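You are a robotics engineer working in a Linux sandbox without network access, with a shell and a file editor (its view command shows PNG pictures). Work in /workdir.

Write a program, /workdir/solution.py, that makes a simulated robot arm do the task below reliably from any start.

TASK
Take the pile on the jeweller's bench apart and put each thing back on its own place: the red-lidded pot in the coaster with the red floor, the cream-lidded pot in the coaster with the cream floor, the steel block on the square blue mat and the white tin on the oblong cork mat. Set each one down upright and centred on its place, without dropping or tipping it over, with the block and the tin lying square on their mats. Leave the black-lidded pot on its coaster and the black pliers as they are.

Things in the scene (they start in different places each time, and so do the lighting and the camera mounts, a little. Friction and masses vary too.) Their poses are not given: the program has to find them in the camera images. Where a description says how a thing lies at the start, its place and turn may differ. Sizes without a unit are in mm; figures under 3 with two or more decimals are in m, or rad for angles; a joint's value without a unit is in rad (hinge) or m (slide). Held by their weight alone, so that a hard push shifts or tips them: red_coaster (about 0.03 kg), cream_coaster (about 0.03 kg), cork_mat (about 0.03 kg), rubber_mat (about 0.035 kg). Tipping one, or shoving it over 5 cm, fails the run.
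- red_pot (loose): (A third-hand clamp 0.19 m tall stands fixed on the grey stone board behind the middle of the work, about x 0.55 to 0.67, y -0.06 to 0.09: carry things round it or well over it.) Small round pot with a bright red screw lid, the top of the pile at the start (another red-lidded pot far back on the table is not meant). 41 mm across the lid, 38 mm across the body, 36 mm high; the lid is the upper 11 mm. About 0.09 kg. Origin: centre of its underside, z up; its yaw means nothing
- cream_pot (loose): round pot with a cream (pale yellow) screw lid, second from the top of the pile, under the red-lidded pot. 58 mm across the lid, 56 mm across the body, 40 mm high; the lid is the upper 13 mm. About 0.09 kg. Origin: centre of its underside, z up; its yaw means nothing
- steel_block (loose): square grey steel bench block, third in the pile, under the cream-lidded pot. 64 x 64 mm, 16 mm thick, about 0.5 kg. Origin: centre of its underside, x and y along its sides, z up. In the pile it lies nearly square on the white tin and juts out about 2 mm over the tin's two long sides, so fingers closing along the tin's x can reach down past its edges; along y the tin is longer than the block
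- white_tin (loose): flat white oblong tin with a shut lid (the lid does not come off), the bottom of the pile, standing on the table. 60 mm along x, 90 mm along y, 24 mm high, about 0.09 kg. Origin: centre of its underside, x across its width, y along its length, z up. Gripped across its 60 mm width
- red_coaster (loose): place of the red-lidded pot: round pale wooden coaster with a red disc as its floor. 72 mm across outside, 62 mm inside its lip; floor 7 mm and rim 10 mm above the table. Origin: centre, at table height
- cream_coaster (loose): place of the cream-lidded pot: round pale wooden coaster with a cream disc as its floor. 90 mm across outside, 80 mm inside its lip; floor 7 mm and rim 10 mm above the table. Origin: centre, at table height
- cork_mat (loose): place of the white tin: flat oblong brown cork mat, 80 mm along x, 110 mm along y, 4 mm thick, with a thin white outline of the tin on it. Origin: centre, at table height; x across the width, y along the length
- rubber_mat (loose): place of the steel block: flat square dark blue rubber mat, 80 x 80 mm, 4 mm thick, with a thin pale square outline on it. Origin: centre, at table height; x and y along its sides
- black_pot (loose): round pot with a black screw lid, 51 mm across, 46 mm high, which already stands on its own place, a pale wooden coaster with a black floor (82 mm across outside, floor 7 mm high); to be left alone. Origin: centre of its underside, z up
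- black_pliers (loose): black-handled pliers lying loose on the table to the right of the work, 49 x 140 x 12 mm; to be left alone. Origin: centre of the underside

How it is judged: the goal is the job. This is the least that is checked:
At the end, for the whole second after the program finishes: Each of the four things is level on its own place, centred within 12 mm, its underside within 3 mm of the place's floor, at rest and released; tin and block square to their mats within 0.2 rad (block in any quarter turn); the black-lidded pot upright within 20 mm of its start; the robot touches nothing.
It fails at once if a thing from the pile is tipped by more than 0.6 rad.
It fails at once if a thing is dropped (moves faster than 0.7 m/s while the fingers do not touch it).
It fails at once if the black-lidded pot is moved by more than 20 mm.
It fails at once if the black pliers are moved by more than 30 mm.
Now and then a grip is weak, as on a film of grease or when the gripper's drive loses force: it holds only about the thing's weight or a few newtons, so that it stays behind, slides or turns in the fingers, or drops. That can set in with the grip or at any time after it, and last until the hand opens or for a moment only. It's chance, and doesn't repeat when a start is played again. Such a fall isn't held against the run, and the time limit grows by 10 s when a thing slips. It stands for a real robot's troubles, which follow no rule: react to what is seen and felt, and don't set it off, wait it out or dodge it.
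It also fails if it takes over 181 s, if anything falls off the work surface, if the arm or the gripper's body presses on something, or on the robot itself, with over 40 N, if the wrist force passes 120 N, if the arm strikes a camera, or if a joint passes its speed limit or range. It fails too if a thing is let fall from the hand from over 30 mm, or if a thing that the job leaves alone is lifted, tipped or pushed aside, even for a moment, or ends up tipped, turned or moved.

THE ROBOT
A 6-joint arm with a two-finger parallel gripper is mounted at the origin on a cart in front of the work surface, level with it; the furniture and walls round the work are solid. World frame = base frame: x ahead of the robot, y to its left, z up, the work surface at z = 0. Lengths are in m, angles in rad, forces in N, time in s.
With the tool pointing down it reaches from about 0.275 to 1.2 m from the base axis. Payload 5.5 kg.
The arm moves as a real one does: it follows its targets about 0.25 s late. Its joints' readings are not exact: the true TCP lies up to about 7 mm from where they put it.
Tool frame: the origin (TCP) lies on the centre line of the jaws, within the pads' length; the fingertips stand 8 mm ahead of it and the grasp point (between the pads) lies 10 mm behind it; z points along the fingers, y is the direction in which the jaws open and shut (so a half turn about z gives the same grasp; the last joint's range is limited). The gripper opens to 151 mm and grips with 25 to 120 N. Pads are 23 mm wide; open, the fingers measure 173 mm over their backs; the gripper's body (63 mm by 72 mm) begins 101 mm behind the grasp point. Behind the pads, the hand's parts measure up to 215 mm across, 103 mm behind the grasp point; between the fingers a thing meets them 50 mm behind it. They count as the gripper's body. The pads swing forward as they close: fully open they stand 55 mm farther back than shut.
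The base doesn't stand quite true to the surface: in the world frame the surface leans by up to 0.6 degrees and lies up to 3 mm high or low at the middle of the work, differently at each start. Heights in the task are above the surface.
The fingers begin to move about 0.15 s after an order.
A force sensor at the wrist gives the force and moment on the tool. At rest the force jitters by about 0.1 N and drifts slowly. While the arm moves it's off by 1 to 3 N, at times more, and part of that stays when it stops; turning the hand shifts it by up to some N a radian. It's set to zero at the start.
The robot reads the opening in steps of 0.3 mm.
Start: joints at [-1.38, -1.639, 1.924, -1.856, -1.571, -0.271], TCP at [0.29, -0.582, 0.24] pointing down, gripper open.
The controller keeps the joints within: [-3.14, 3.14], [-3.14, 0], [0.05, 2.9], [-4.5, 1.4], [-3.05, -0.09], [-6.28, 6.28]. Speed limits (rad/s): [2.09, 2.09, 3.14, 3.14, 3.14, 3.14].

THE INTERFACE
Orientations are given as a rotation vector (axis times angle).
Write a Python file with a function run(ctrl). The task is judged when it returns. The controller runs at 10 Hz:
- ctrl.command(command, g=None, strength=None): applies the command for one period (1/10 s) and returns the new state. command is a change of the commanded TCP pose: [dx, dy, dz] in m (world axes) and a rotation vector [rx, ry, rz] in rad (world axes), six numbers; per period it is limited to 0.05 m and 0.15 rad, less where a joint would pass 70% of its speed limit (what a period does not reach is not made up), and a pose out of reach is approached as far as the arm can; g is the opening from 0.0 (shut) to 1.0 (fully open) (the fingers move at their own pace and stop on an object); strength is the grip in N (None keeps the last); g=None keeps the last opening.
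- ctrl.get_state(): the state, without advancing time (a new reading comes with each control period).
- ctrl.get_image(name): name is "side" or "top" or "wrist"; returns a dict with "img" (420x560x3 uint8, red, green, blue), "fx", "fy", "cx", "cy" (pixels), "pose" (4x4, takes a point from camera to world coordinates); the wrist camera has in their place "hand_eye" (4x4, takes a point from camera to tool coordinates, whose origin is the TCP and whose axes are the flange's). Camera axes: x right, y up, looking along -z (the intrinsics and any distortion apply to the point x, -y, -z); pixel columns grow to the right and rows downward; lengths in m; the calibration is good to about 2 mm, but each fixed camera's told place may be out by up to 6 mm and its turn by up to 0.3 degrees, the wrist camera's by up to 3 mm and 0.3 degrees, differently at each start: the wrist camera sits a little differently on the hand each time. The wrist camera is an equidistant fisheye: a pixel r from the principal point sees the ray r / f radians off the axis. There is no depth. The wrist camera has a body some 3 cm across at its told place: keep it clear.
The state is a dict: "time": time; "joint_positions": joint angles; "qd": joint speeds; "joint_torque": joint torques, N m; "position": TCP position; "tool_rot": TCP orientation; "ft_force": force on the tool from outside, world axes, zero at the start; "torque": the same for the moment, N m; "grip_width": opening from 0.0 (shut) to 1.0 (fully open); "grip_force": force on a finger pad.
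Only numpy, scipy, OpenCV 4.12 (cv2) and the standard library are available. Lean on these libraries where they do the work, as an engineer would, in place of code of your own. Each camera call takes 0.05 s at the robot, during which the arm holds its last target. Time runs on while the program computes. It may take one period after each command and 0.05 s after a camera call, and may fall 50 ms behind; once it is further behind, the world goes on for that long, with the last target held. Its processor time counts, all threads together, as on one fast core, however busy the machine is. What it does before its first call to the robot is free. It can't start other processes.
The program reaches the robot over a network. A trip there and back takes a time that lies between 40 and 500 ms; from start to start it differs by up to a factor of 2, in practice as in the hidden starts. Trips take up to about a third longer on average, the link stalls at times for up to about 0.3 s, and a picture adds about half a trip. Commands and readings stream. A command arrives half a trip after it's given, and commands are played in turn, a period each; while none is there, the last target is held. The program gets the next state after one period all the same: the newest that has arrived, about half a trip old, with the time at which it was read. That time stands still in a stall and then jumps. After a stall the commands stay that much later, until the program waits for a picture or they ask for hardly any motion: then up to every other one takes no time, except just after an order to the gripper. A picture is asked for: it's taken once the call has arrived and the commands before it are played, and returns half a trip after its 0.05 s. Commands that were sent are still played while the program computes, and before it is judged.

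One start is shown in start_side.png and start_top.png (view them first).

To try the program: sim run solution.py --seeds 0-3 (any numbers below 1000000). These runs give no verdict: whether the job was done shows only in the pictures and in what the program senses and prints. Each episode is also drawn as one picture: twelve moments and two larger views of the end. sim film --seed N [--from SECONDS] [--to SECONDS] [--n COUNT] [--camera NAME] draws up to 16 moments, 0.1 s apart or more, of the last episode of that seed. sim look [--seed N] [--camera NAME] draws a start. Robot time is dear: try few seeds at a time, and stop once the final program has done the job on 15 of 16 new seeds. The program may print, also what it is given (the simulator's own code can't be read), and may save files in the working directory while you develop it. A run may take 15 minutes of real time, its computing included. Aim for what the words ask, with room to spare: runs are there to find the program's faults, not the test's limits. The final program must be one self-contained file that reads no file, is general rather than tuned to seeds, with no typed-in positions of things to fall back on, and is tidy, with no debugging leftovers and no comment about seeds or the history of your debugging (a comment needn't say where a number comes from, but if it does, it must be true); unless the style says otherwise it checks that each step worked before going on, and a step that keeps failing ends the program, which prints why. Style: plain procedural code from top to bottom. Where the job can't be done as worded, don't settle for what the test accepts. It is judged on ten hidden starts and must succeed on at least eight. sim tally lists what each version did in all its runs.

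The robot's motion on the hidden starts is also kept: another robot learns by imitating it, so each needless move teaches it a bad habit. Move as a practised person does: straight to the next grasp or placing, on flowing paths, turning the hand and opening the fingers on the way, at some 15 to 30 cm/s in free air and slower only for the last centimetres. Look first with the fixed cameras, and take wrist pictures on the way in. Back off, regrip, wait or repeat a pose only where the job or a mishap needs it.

View /workdir/start_side.png

View /workdir/start_top.png

```bash
cd /workdir; ls -la; sim --help; sim run --help; sim look --help; sim film --help; nproc; python3 -c "import cv2,scipy,numpy;print(cv2.__version__,scipy.__version__,numpy.__version__)"
```

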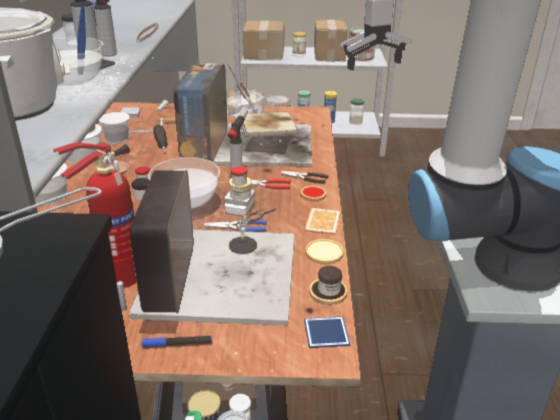

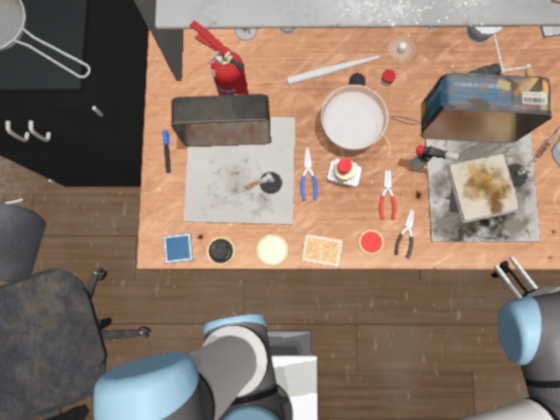

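```text
total 552
drwxr-xr-x  3 agent agent   4096 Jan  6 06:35 .
drwxr-xr-x 23 root  root    4096 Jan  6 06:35 ..
drwxr-xr-x  2 agent agent   4096 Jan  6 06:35 pics
-rw-r--r--  1 agent agent 274968 Jan  1  1970 start_side.png
-rw-r--r--  1 agent agent 271518 Jan  1  1970 start_top.png
usage: sim [-h] {run,look,film,tally} ...

positional arguments:
  {run,look,film,tally}

options:
  -h, --help            show this help message and exit
usage: sim run [-h] [--seeds SEEDS] [--film] program

positional arguments:
  program

options:
  -h, --help     show this help message and exit
  --seeds SEEDS
  --film
usage: sim look [-h] [--seed SEED] [--camera CAMERA]

options:
  -h, --help       show this help message and exit
  --seed SEED
  --camera CAMERA
usage: sim film [-h] [--seed SEED] [--from START] [--to STOP] [--n N]
                [--camera CAMERA]

options:
  -h, --help       show this help message and exit
  --seed SEED
  --from START
  --to STOP
  --n N
  --camera CAMERA
4
4.12.0 1.16.1 2.3.5
```

```bash
cd /workdir; for s in 1 2 3; do sim look --seed $s; done; sim look --seed 1 --camera wrist; ls pics; sim tally; python3 -c "import matplotlib; print('mpl')"; python3 -c "import PIL; print('pil')"
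```

```text
picture: /workdir/pics/look_1.png
picture: /workdir/pics/look_2.png
picture: /workdir/pics/look_3.png
picture: /workdir/pics/look_4.png
look_1.png
look_2.png
look_3.png
look_4.png
no runs yet
pil
Traceback (most recent call last):
  File "<string>", line 1, in <module>
    import matplotlib; print('mpl')
    ^^^^^^^^^^^^^^^^^
ModuleNotFoundError: No module named 'matplotlib'
```

View /workdir/pics/look_1.png

View /workdir/pics/look_2.png

View /workdir/pics/look_3.png

View /workdir/pics/look_4.png

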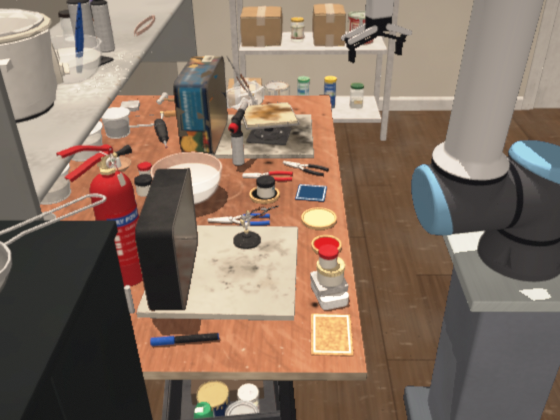

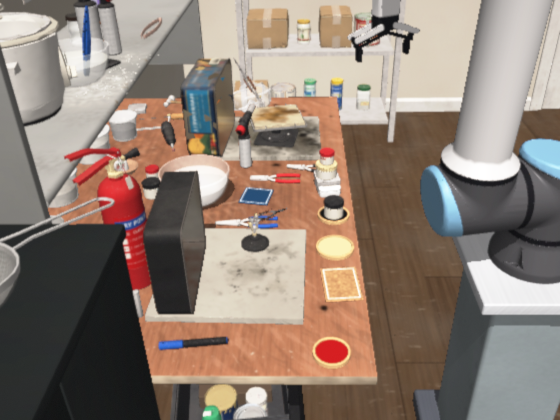

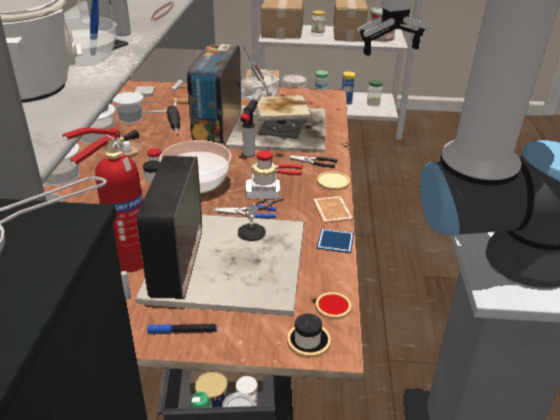

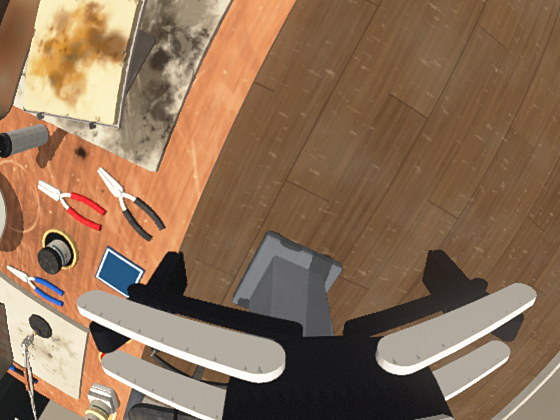

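```bash
mkdir -p /workdir/dev /workdir/data; cd /workdir; cat > dev/grab.py <<'E'
import pickle, time, os, numpy as np
def run(ctrl):
    d={'state':ctrl.get_state()}
    for n in ('top','side','wrist'):
        d[n]=ctrl.get_image(n)
        print(n, ctrl.get_state()['time'])
    k=len([f for f in os.listdir('/workdir/data') if f.startswith('s_')])
    pickle.dump(d,open('/workdir/data/s_%d.pkl'%time.time_ns(),'wb'))
    np.set_printoptions(precision=4,suppress=True)
    print(d['state'])
    for n in ('top','side','wrist'): print(n,{k:v for k,v in d[n].items() if k!='img'})
E
time sim run dev/grab.py --seeds 0-1; ls data
```

```text
seed 0: ran (2.09 s)
  peaks (forces smoothed over 0.04 s; joint_speed as a share of its limit): {'wrist_N': 0.05, 'joint_speed': 0.0}
  printed:
    top 0.1833
    side 0.4417
    wrist 0.7083
    {'time': 0.0, 'joint_positions': array([-1.38  , -1.6387,  1.9242, -1.8563, -1.5708, -0.271 ]), 'qd': array([ 0.0008, -0.0003, -0.0012, -0.0004, -0.0006, -0.0002]), 'joint_torque': array([ -0.1961, -40.201 , -47.1465,  -4.549 ,  -0.0076,   0.0098]), 'position': array([ 0.2896, -0.5819,  0.24  ]), 'tool_rot': array([-2.6709,  1.6541,  0.    ]), 'ft_force': array([0., 0., 0.]), 'torque': array([-0.    , -0.0005,  0.0003]), 'grip_force': 0.0, 'grip_width': 0.9990716180371354}
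    top {'fx': 485.21319163418315, 'fy': 485.21319163418315, 'cx': 277.2649023794782, 'cy': 209.78960666296058, 'pose': array([[ 0.0026,  0.9862, -0.1653,  0.3443],
           [-1.    ,  0.002 , -0.0037, -0.0566],
           [-0.0033,  0.1653,  0.9862,  1.3758],
           [ 0.    ,  0.    ,  0.    ,  1.    ]])}
    side {'fx': 566.3162189324638, 'fy': 566.3162189324638, 'cx': 286.7061497137501, 'cy': 211.02641081166493, 'pose': array([[-0.9996,  0.0049, -0.0285,  0.5044],
           [-0.0267, -0.533 ,  0.8457,  1.0448],
           [-0.011 ,  0.8461,  0.5329,  0.7879],
           [ 0.    ,  0.    ,  0.    ,  1.    ]])}
    wrist {'fx': 325.19226210127806, 'fy': 325.19226210127806, 'cx': 279.739149350483, 'cy': 214.32749708860428, 'hand_eye': array([[ 0.0002,  0.9329,  0.3601,  0.0977],
           [ 1.    ,  0.0001, -0.0009, -0.0188],
           [-0.0008,  0.3601, -0.9329, -0.2144],
           [ 0.    ,  0.    ,  0.    ,  1.    ]])}
seed 1: ran (2.3 s)
  peaks (forces smoothed over 0.04 s; joint_speed as a share of its limit): {'wrist_N': 0.03, 'joint_speed': 0.0}
  printed:
    top 0.2333
    side 0.55
    wrist 0.9
    {'time': 0.0, 'joint_positions': array([-1.38  , -1.6387,  1.9242, -1.8563, -1.5708, -0.271 ]), 'qd': array([-0.0005, -0.    , -0.0012,  0.0009,  0.0008,  0.0013]), 'joint_torque': array([  0.3348, -40.601 , -47.0615,  -4.5308,   0.0481,   0.0229]), 'position': array([ 0.2896, -0.5819,  0.24  ]), 'tool_rot': array([ 2.6709, -1.6541,  0.    ]), 'ft_force': array([0., 0., 0.]), 'torque': array([0.0061, 0.004 , 0.0023]), 'grip_force': 0.0, 'grip_width': 0.9990716180371354}
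    top {'fx': 485.21319163418315, 'fy': 485.21319163418315, 'cx': 277.2649023794782, 'cy': 209.78960666296058, 'pose': array([[-0.0191,  0.9909, -0.133 ,  0.3551],
           [-0.9998, -0.0183,  0.0072, -0.0588],
           [ 0.0047,  0.1331,  0.9911,  1.3701],
           [ 0.    ,  0.    ,  0.    ,  1.    ]])}
    side {'fx': 566.3162189324638, 'fy': 566.3162189324638, 'cx': 286.7061497137501, 'cy': 211.02641081166493, 'pose': array([[-0.9999,  0.0072, -0.0082,  0.5285],
           [-0.0108, -0.5415,  0.8406,  1.0546],
           [ 0.0016,  0.8407,  0.5415,  0.8017],
           [ 0.    ,  0.    ,  0.    ,  1.    ]])}
    wrist {'fx': 325.19226210127806, 'fy': 325.19226210127806, 'cx': 279.739149350483, 'cy': 214.32749708860428, 'hand_eye': array([[ 0.0002,  0.9329,  0.3601,  0.0977],
           [ 1.    ,  0.0001, -0.0009, -0.0188],
           [-0.0008,  0.3601, -0.9329, -0.2144],
           [ 0.    ,  0.    ,  0.    ,  1.    ]])}
2 run
s_1799217375228726500.pkl
s_1799217375643647535.pkl

real	0m4.512s
user	0m0.027s
sys	0m0.000s
```

```bash
cd /workdir; sim run dev/grab.py --seeds 2-23 | grep -E "^seed|wrist [0-9]" | paste - - ; 
cat > dev/ortho.py <<'E'
import pickle,glob,numpy as np,cv2
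fs=sorted(glob.glob('/workdir/data/s_*.pkl'))
def ortho(c,z=0,x=(0.33,0.75),y=(-0.45,0.40),res=0.001):
    X,Y=np.meshgrid(np.arange(x[1],x[0],-res),np.arange(y[1],y[0],-res),indexing='ij')
    P=np.stack([X,Y,0*X+z],-1)
    T=c['pose'];q=(P-T[:3,3])@T[:3,:3]
    u=c['cx']+c['fx']*q[...,0]/-q[...,2];v=c['cy']-c['fy']*q[...,1]/-q[...,2]
    return cv2.remap(c['img'],u.astype('f4'),v.astype('f4'),cv2.INTER_CUBIC)
if __name__=='__main__':
  for j in range(0,len(fs),8):
    ims=[ortho(pickle.load(open(f,'rb'))['top']) for f in fs[j:j+8]]
    cv2.imwrite('/workdir/pics/o%d.png'%(j//8),np.vstack([np.hstack(ims[i:i+2]) for i in range(0,8,2)])[...,::-1])
E
python3 dev/ortho.py
```

```text
seed 2: ran (2.36 s)	    wrist 0.9417
seed 3: ran (2.1 s)	    wrist 0.7333
seed 4: ran (2.2 s)	    wrist 0.7917
seed 5: ran (2.07 s)	    wrist 0.7167
seed 6: ran (1.97 s)	    wrist 0.6167
seed 7: ran (2.19 s)	    wrist 0.8083
seed 8: ran (2.15 s)	    wrist 0.775
seed 9: ran (2.25 s)	    wrist 0.85
seed 10: ran (2.23 s)	    wrist 0.8333
seed 11: ran (2.17 s)	    wrist 0.7917
seed 12: ran (1.99 s)	    wrist 0.6333
seed 13: ran (2.34 s)	    wrist 0.9167
seed 14: ran (2.21 s)	    wrist 0.8083
seed 15: ran (2.13 s)	    wrist 0.7583
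seed 16: ran (1.92 s)	    wrist 0.5667
seed 17: ran (2.01 s)	    wrist 0.65
seed 18: ran (2.1 s)	    wrist 0.725
seed 19: ran (2.18 s)	    wrist 0.8
seed 20: ran (2.07 s)	    wrist 0.7083
seed 21: ran (1.92 s)	    wrist 0.575
seed 22: ran (2.23 s)	    wrist 0.85
seed 23: ran (2.0 s)	    wrist 0.6417
```

View /workdir/pics/o0.png

View /workdir/pics/o1.png

View /workdir/pics/o2.png

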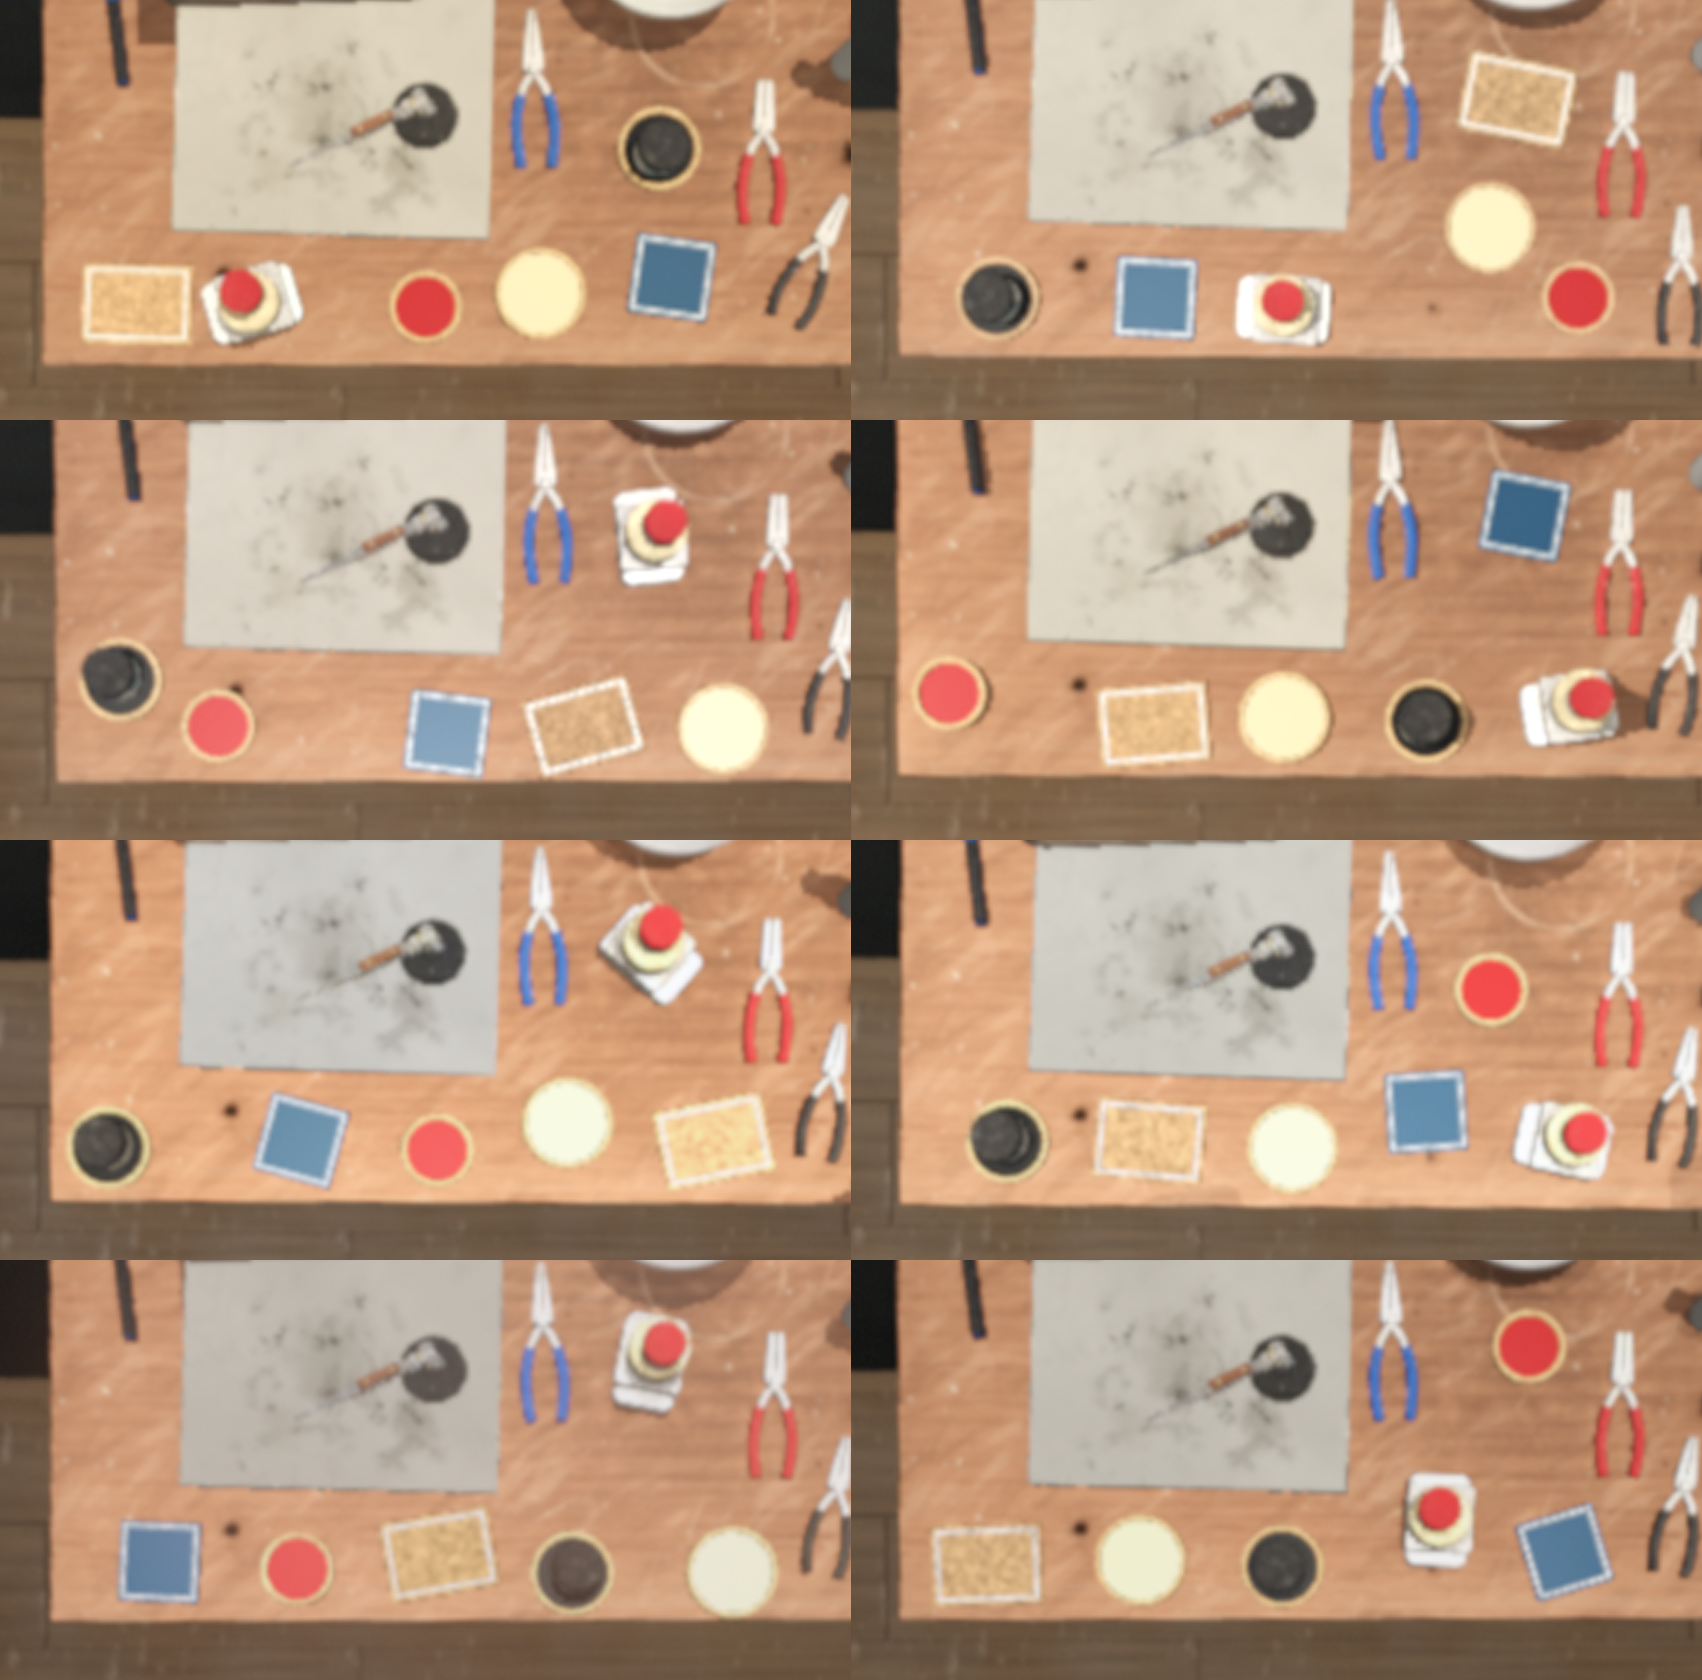

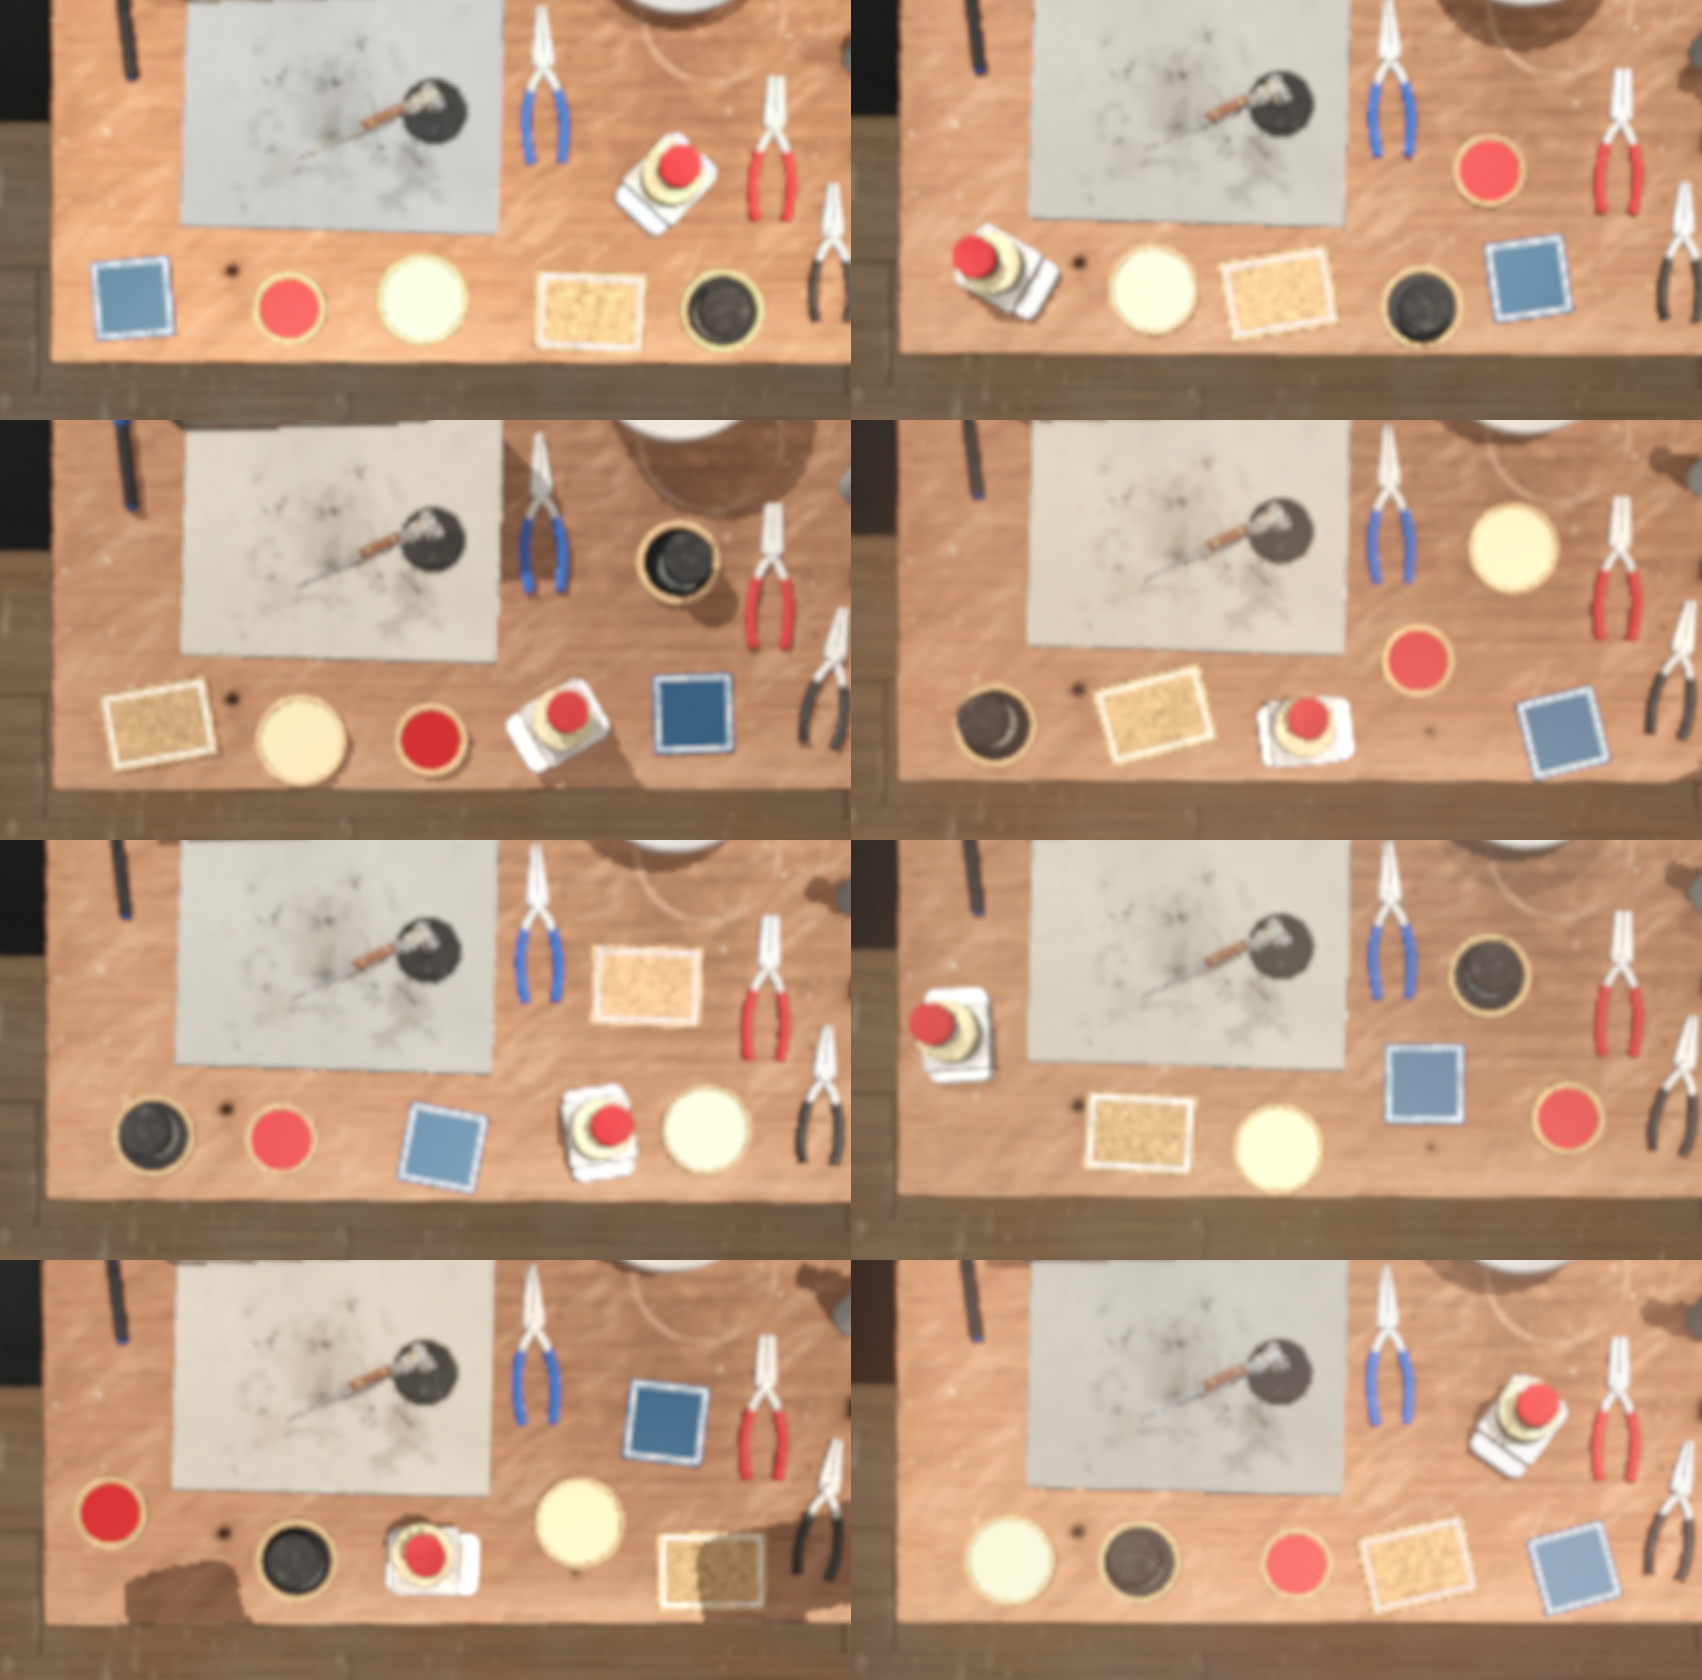

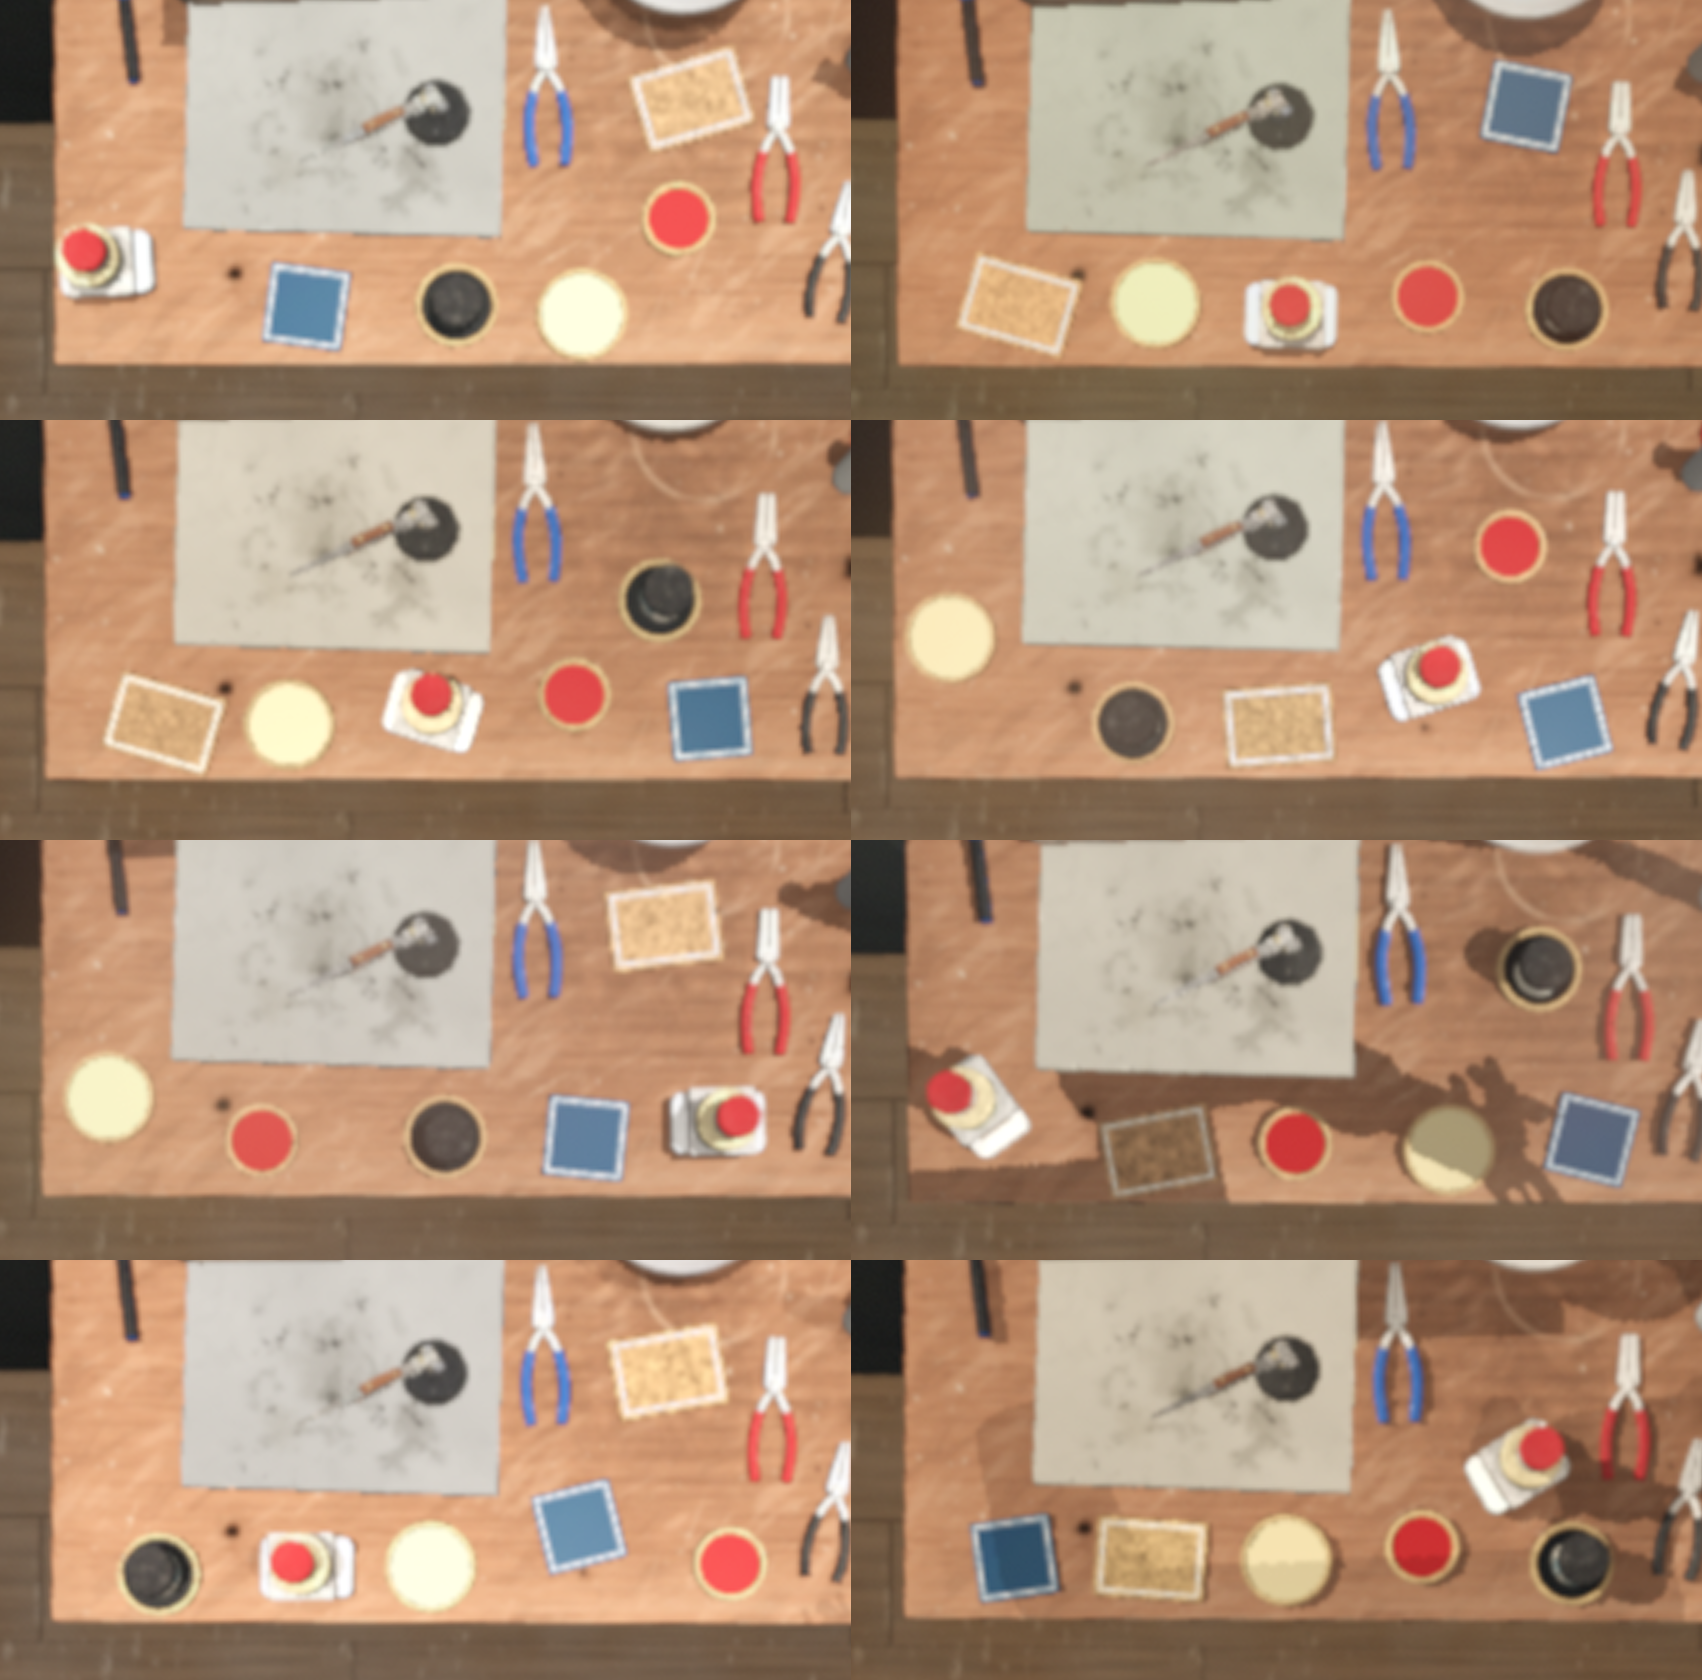

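```bash
cd /workdir; cat > dev/probe.py <<'E'
import pickle, time, numpy as np
from scipy.spatial.transform import Rotation as Ro
def down(yaw): return Ro.from_euler('z',yaw)*Ro.from_euler('x',np.pi)
def run(ctrl):
    log=[];pics=[]
    s=ctrl.get_state(); cur=np.r_[s['position'],Ro.from_rotvec(s['tool_rot']).as_matrix()[1,0]]
    M=Ro.from_rotvec(s['tool_rot']).as_matrix(); cur[3]=np.arctan2(M[1,0],M[0,0])
    G=[1.0]
    def step(t,g=None):
        d=t-cur; cur[:]=t
        if g is not None: G[0]=g
        s=ctrl.command([*d[:3],0,0,d[3]],g=g,strength=30); log.append((cur.copy(),G[0],s)); return s
    def move(t,T,g=None):
        a=cur.copy();n=int(T*10)
        for i in range(1,n+1):
            u=i/n; step(a+(np.array(t)-a)*(3*u*u-2*u**3),g)
    def hold(n,g=None):
        for i in range(n): s=step(cur.copy(),g)
        return s
    def pic():
        im=ctrl.get_image('wrist'); pics.append((im,ctrl.get_state()))
    # seed 0: pile near (0.447,0.15)
    move([0.447,0.15,0.17,0],3.5,0.45); hold(8); pic()
    move([0.447,0.15,0.14,0],0.6); hold(8); pic()
    move([0.447,0.15,0.14,-1.3],1.5); hold(8); pic()
    move([0.445,0.265,0.14,-1.57],1.); hold(8); pic()
    move([0.445,-0.025,0.14,0],2.); move([0.445,-0.025,0.08,0],.8); hold(8); pic()
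    move([0.46,-0.14,0.08,0],1.); hold(8); pic()
    move([0.47,-0.27,0.08,0],1.); hold(8); pic()
    move([0.53,-0.19,0.08,0],1.); hold(8); pic()
    move([0.535,-0.17,0.03,1.57*0],1.)
    for g in (0.0,0.27,0.42,0.55):
        hold(14,g); pic(); f0=hold(1)['ft_force'][2]
        for i in range(150):
            s=step(cur+[0,0,-0.0006,0])
            if s['ft_force'][2]-f0>4: break
        s=hold(3); print(g,s['grip_width']*151,s['position'],cur,s['ft_force'])
        move(cur+[0,0,0.012,0],0.4)
    pickle.dump((log,pics),open('/workdir/data/probe.pkl','wb'))
E
sim run dev/probe.py --seeds 0
```

```text
seed 0: stopped at 27.49 s: the force at the wrist passed 120 N (27.49 s)
  peaks (forces smoothed over 0.04 s; joint_speed as a share of its limit): {'wrist_N': 120.08, 'joint_speed': 0.51}
seed 0 drawn, picture: /workdir/pics/film_25_0.png
1 run
```

View /workdir/pics/film_25_0.png

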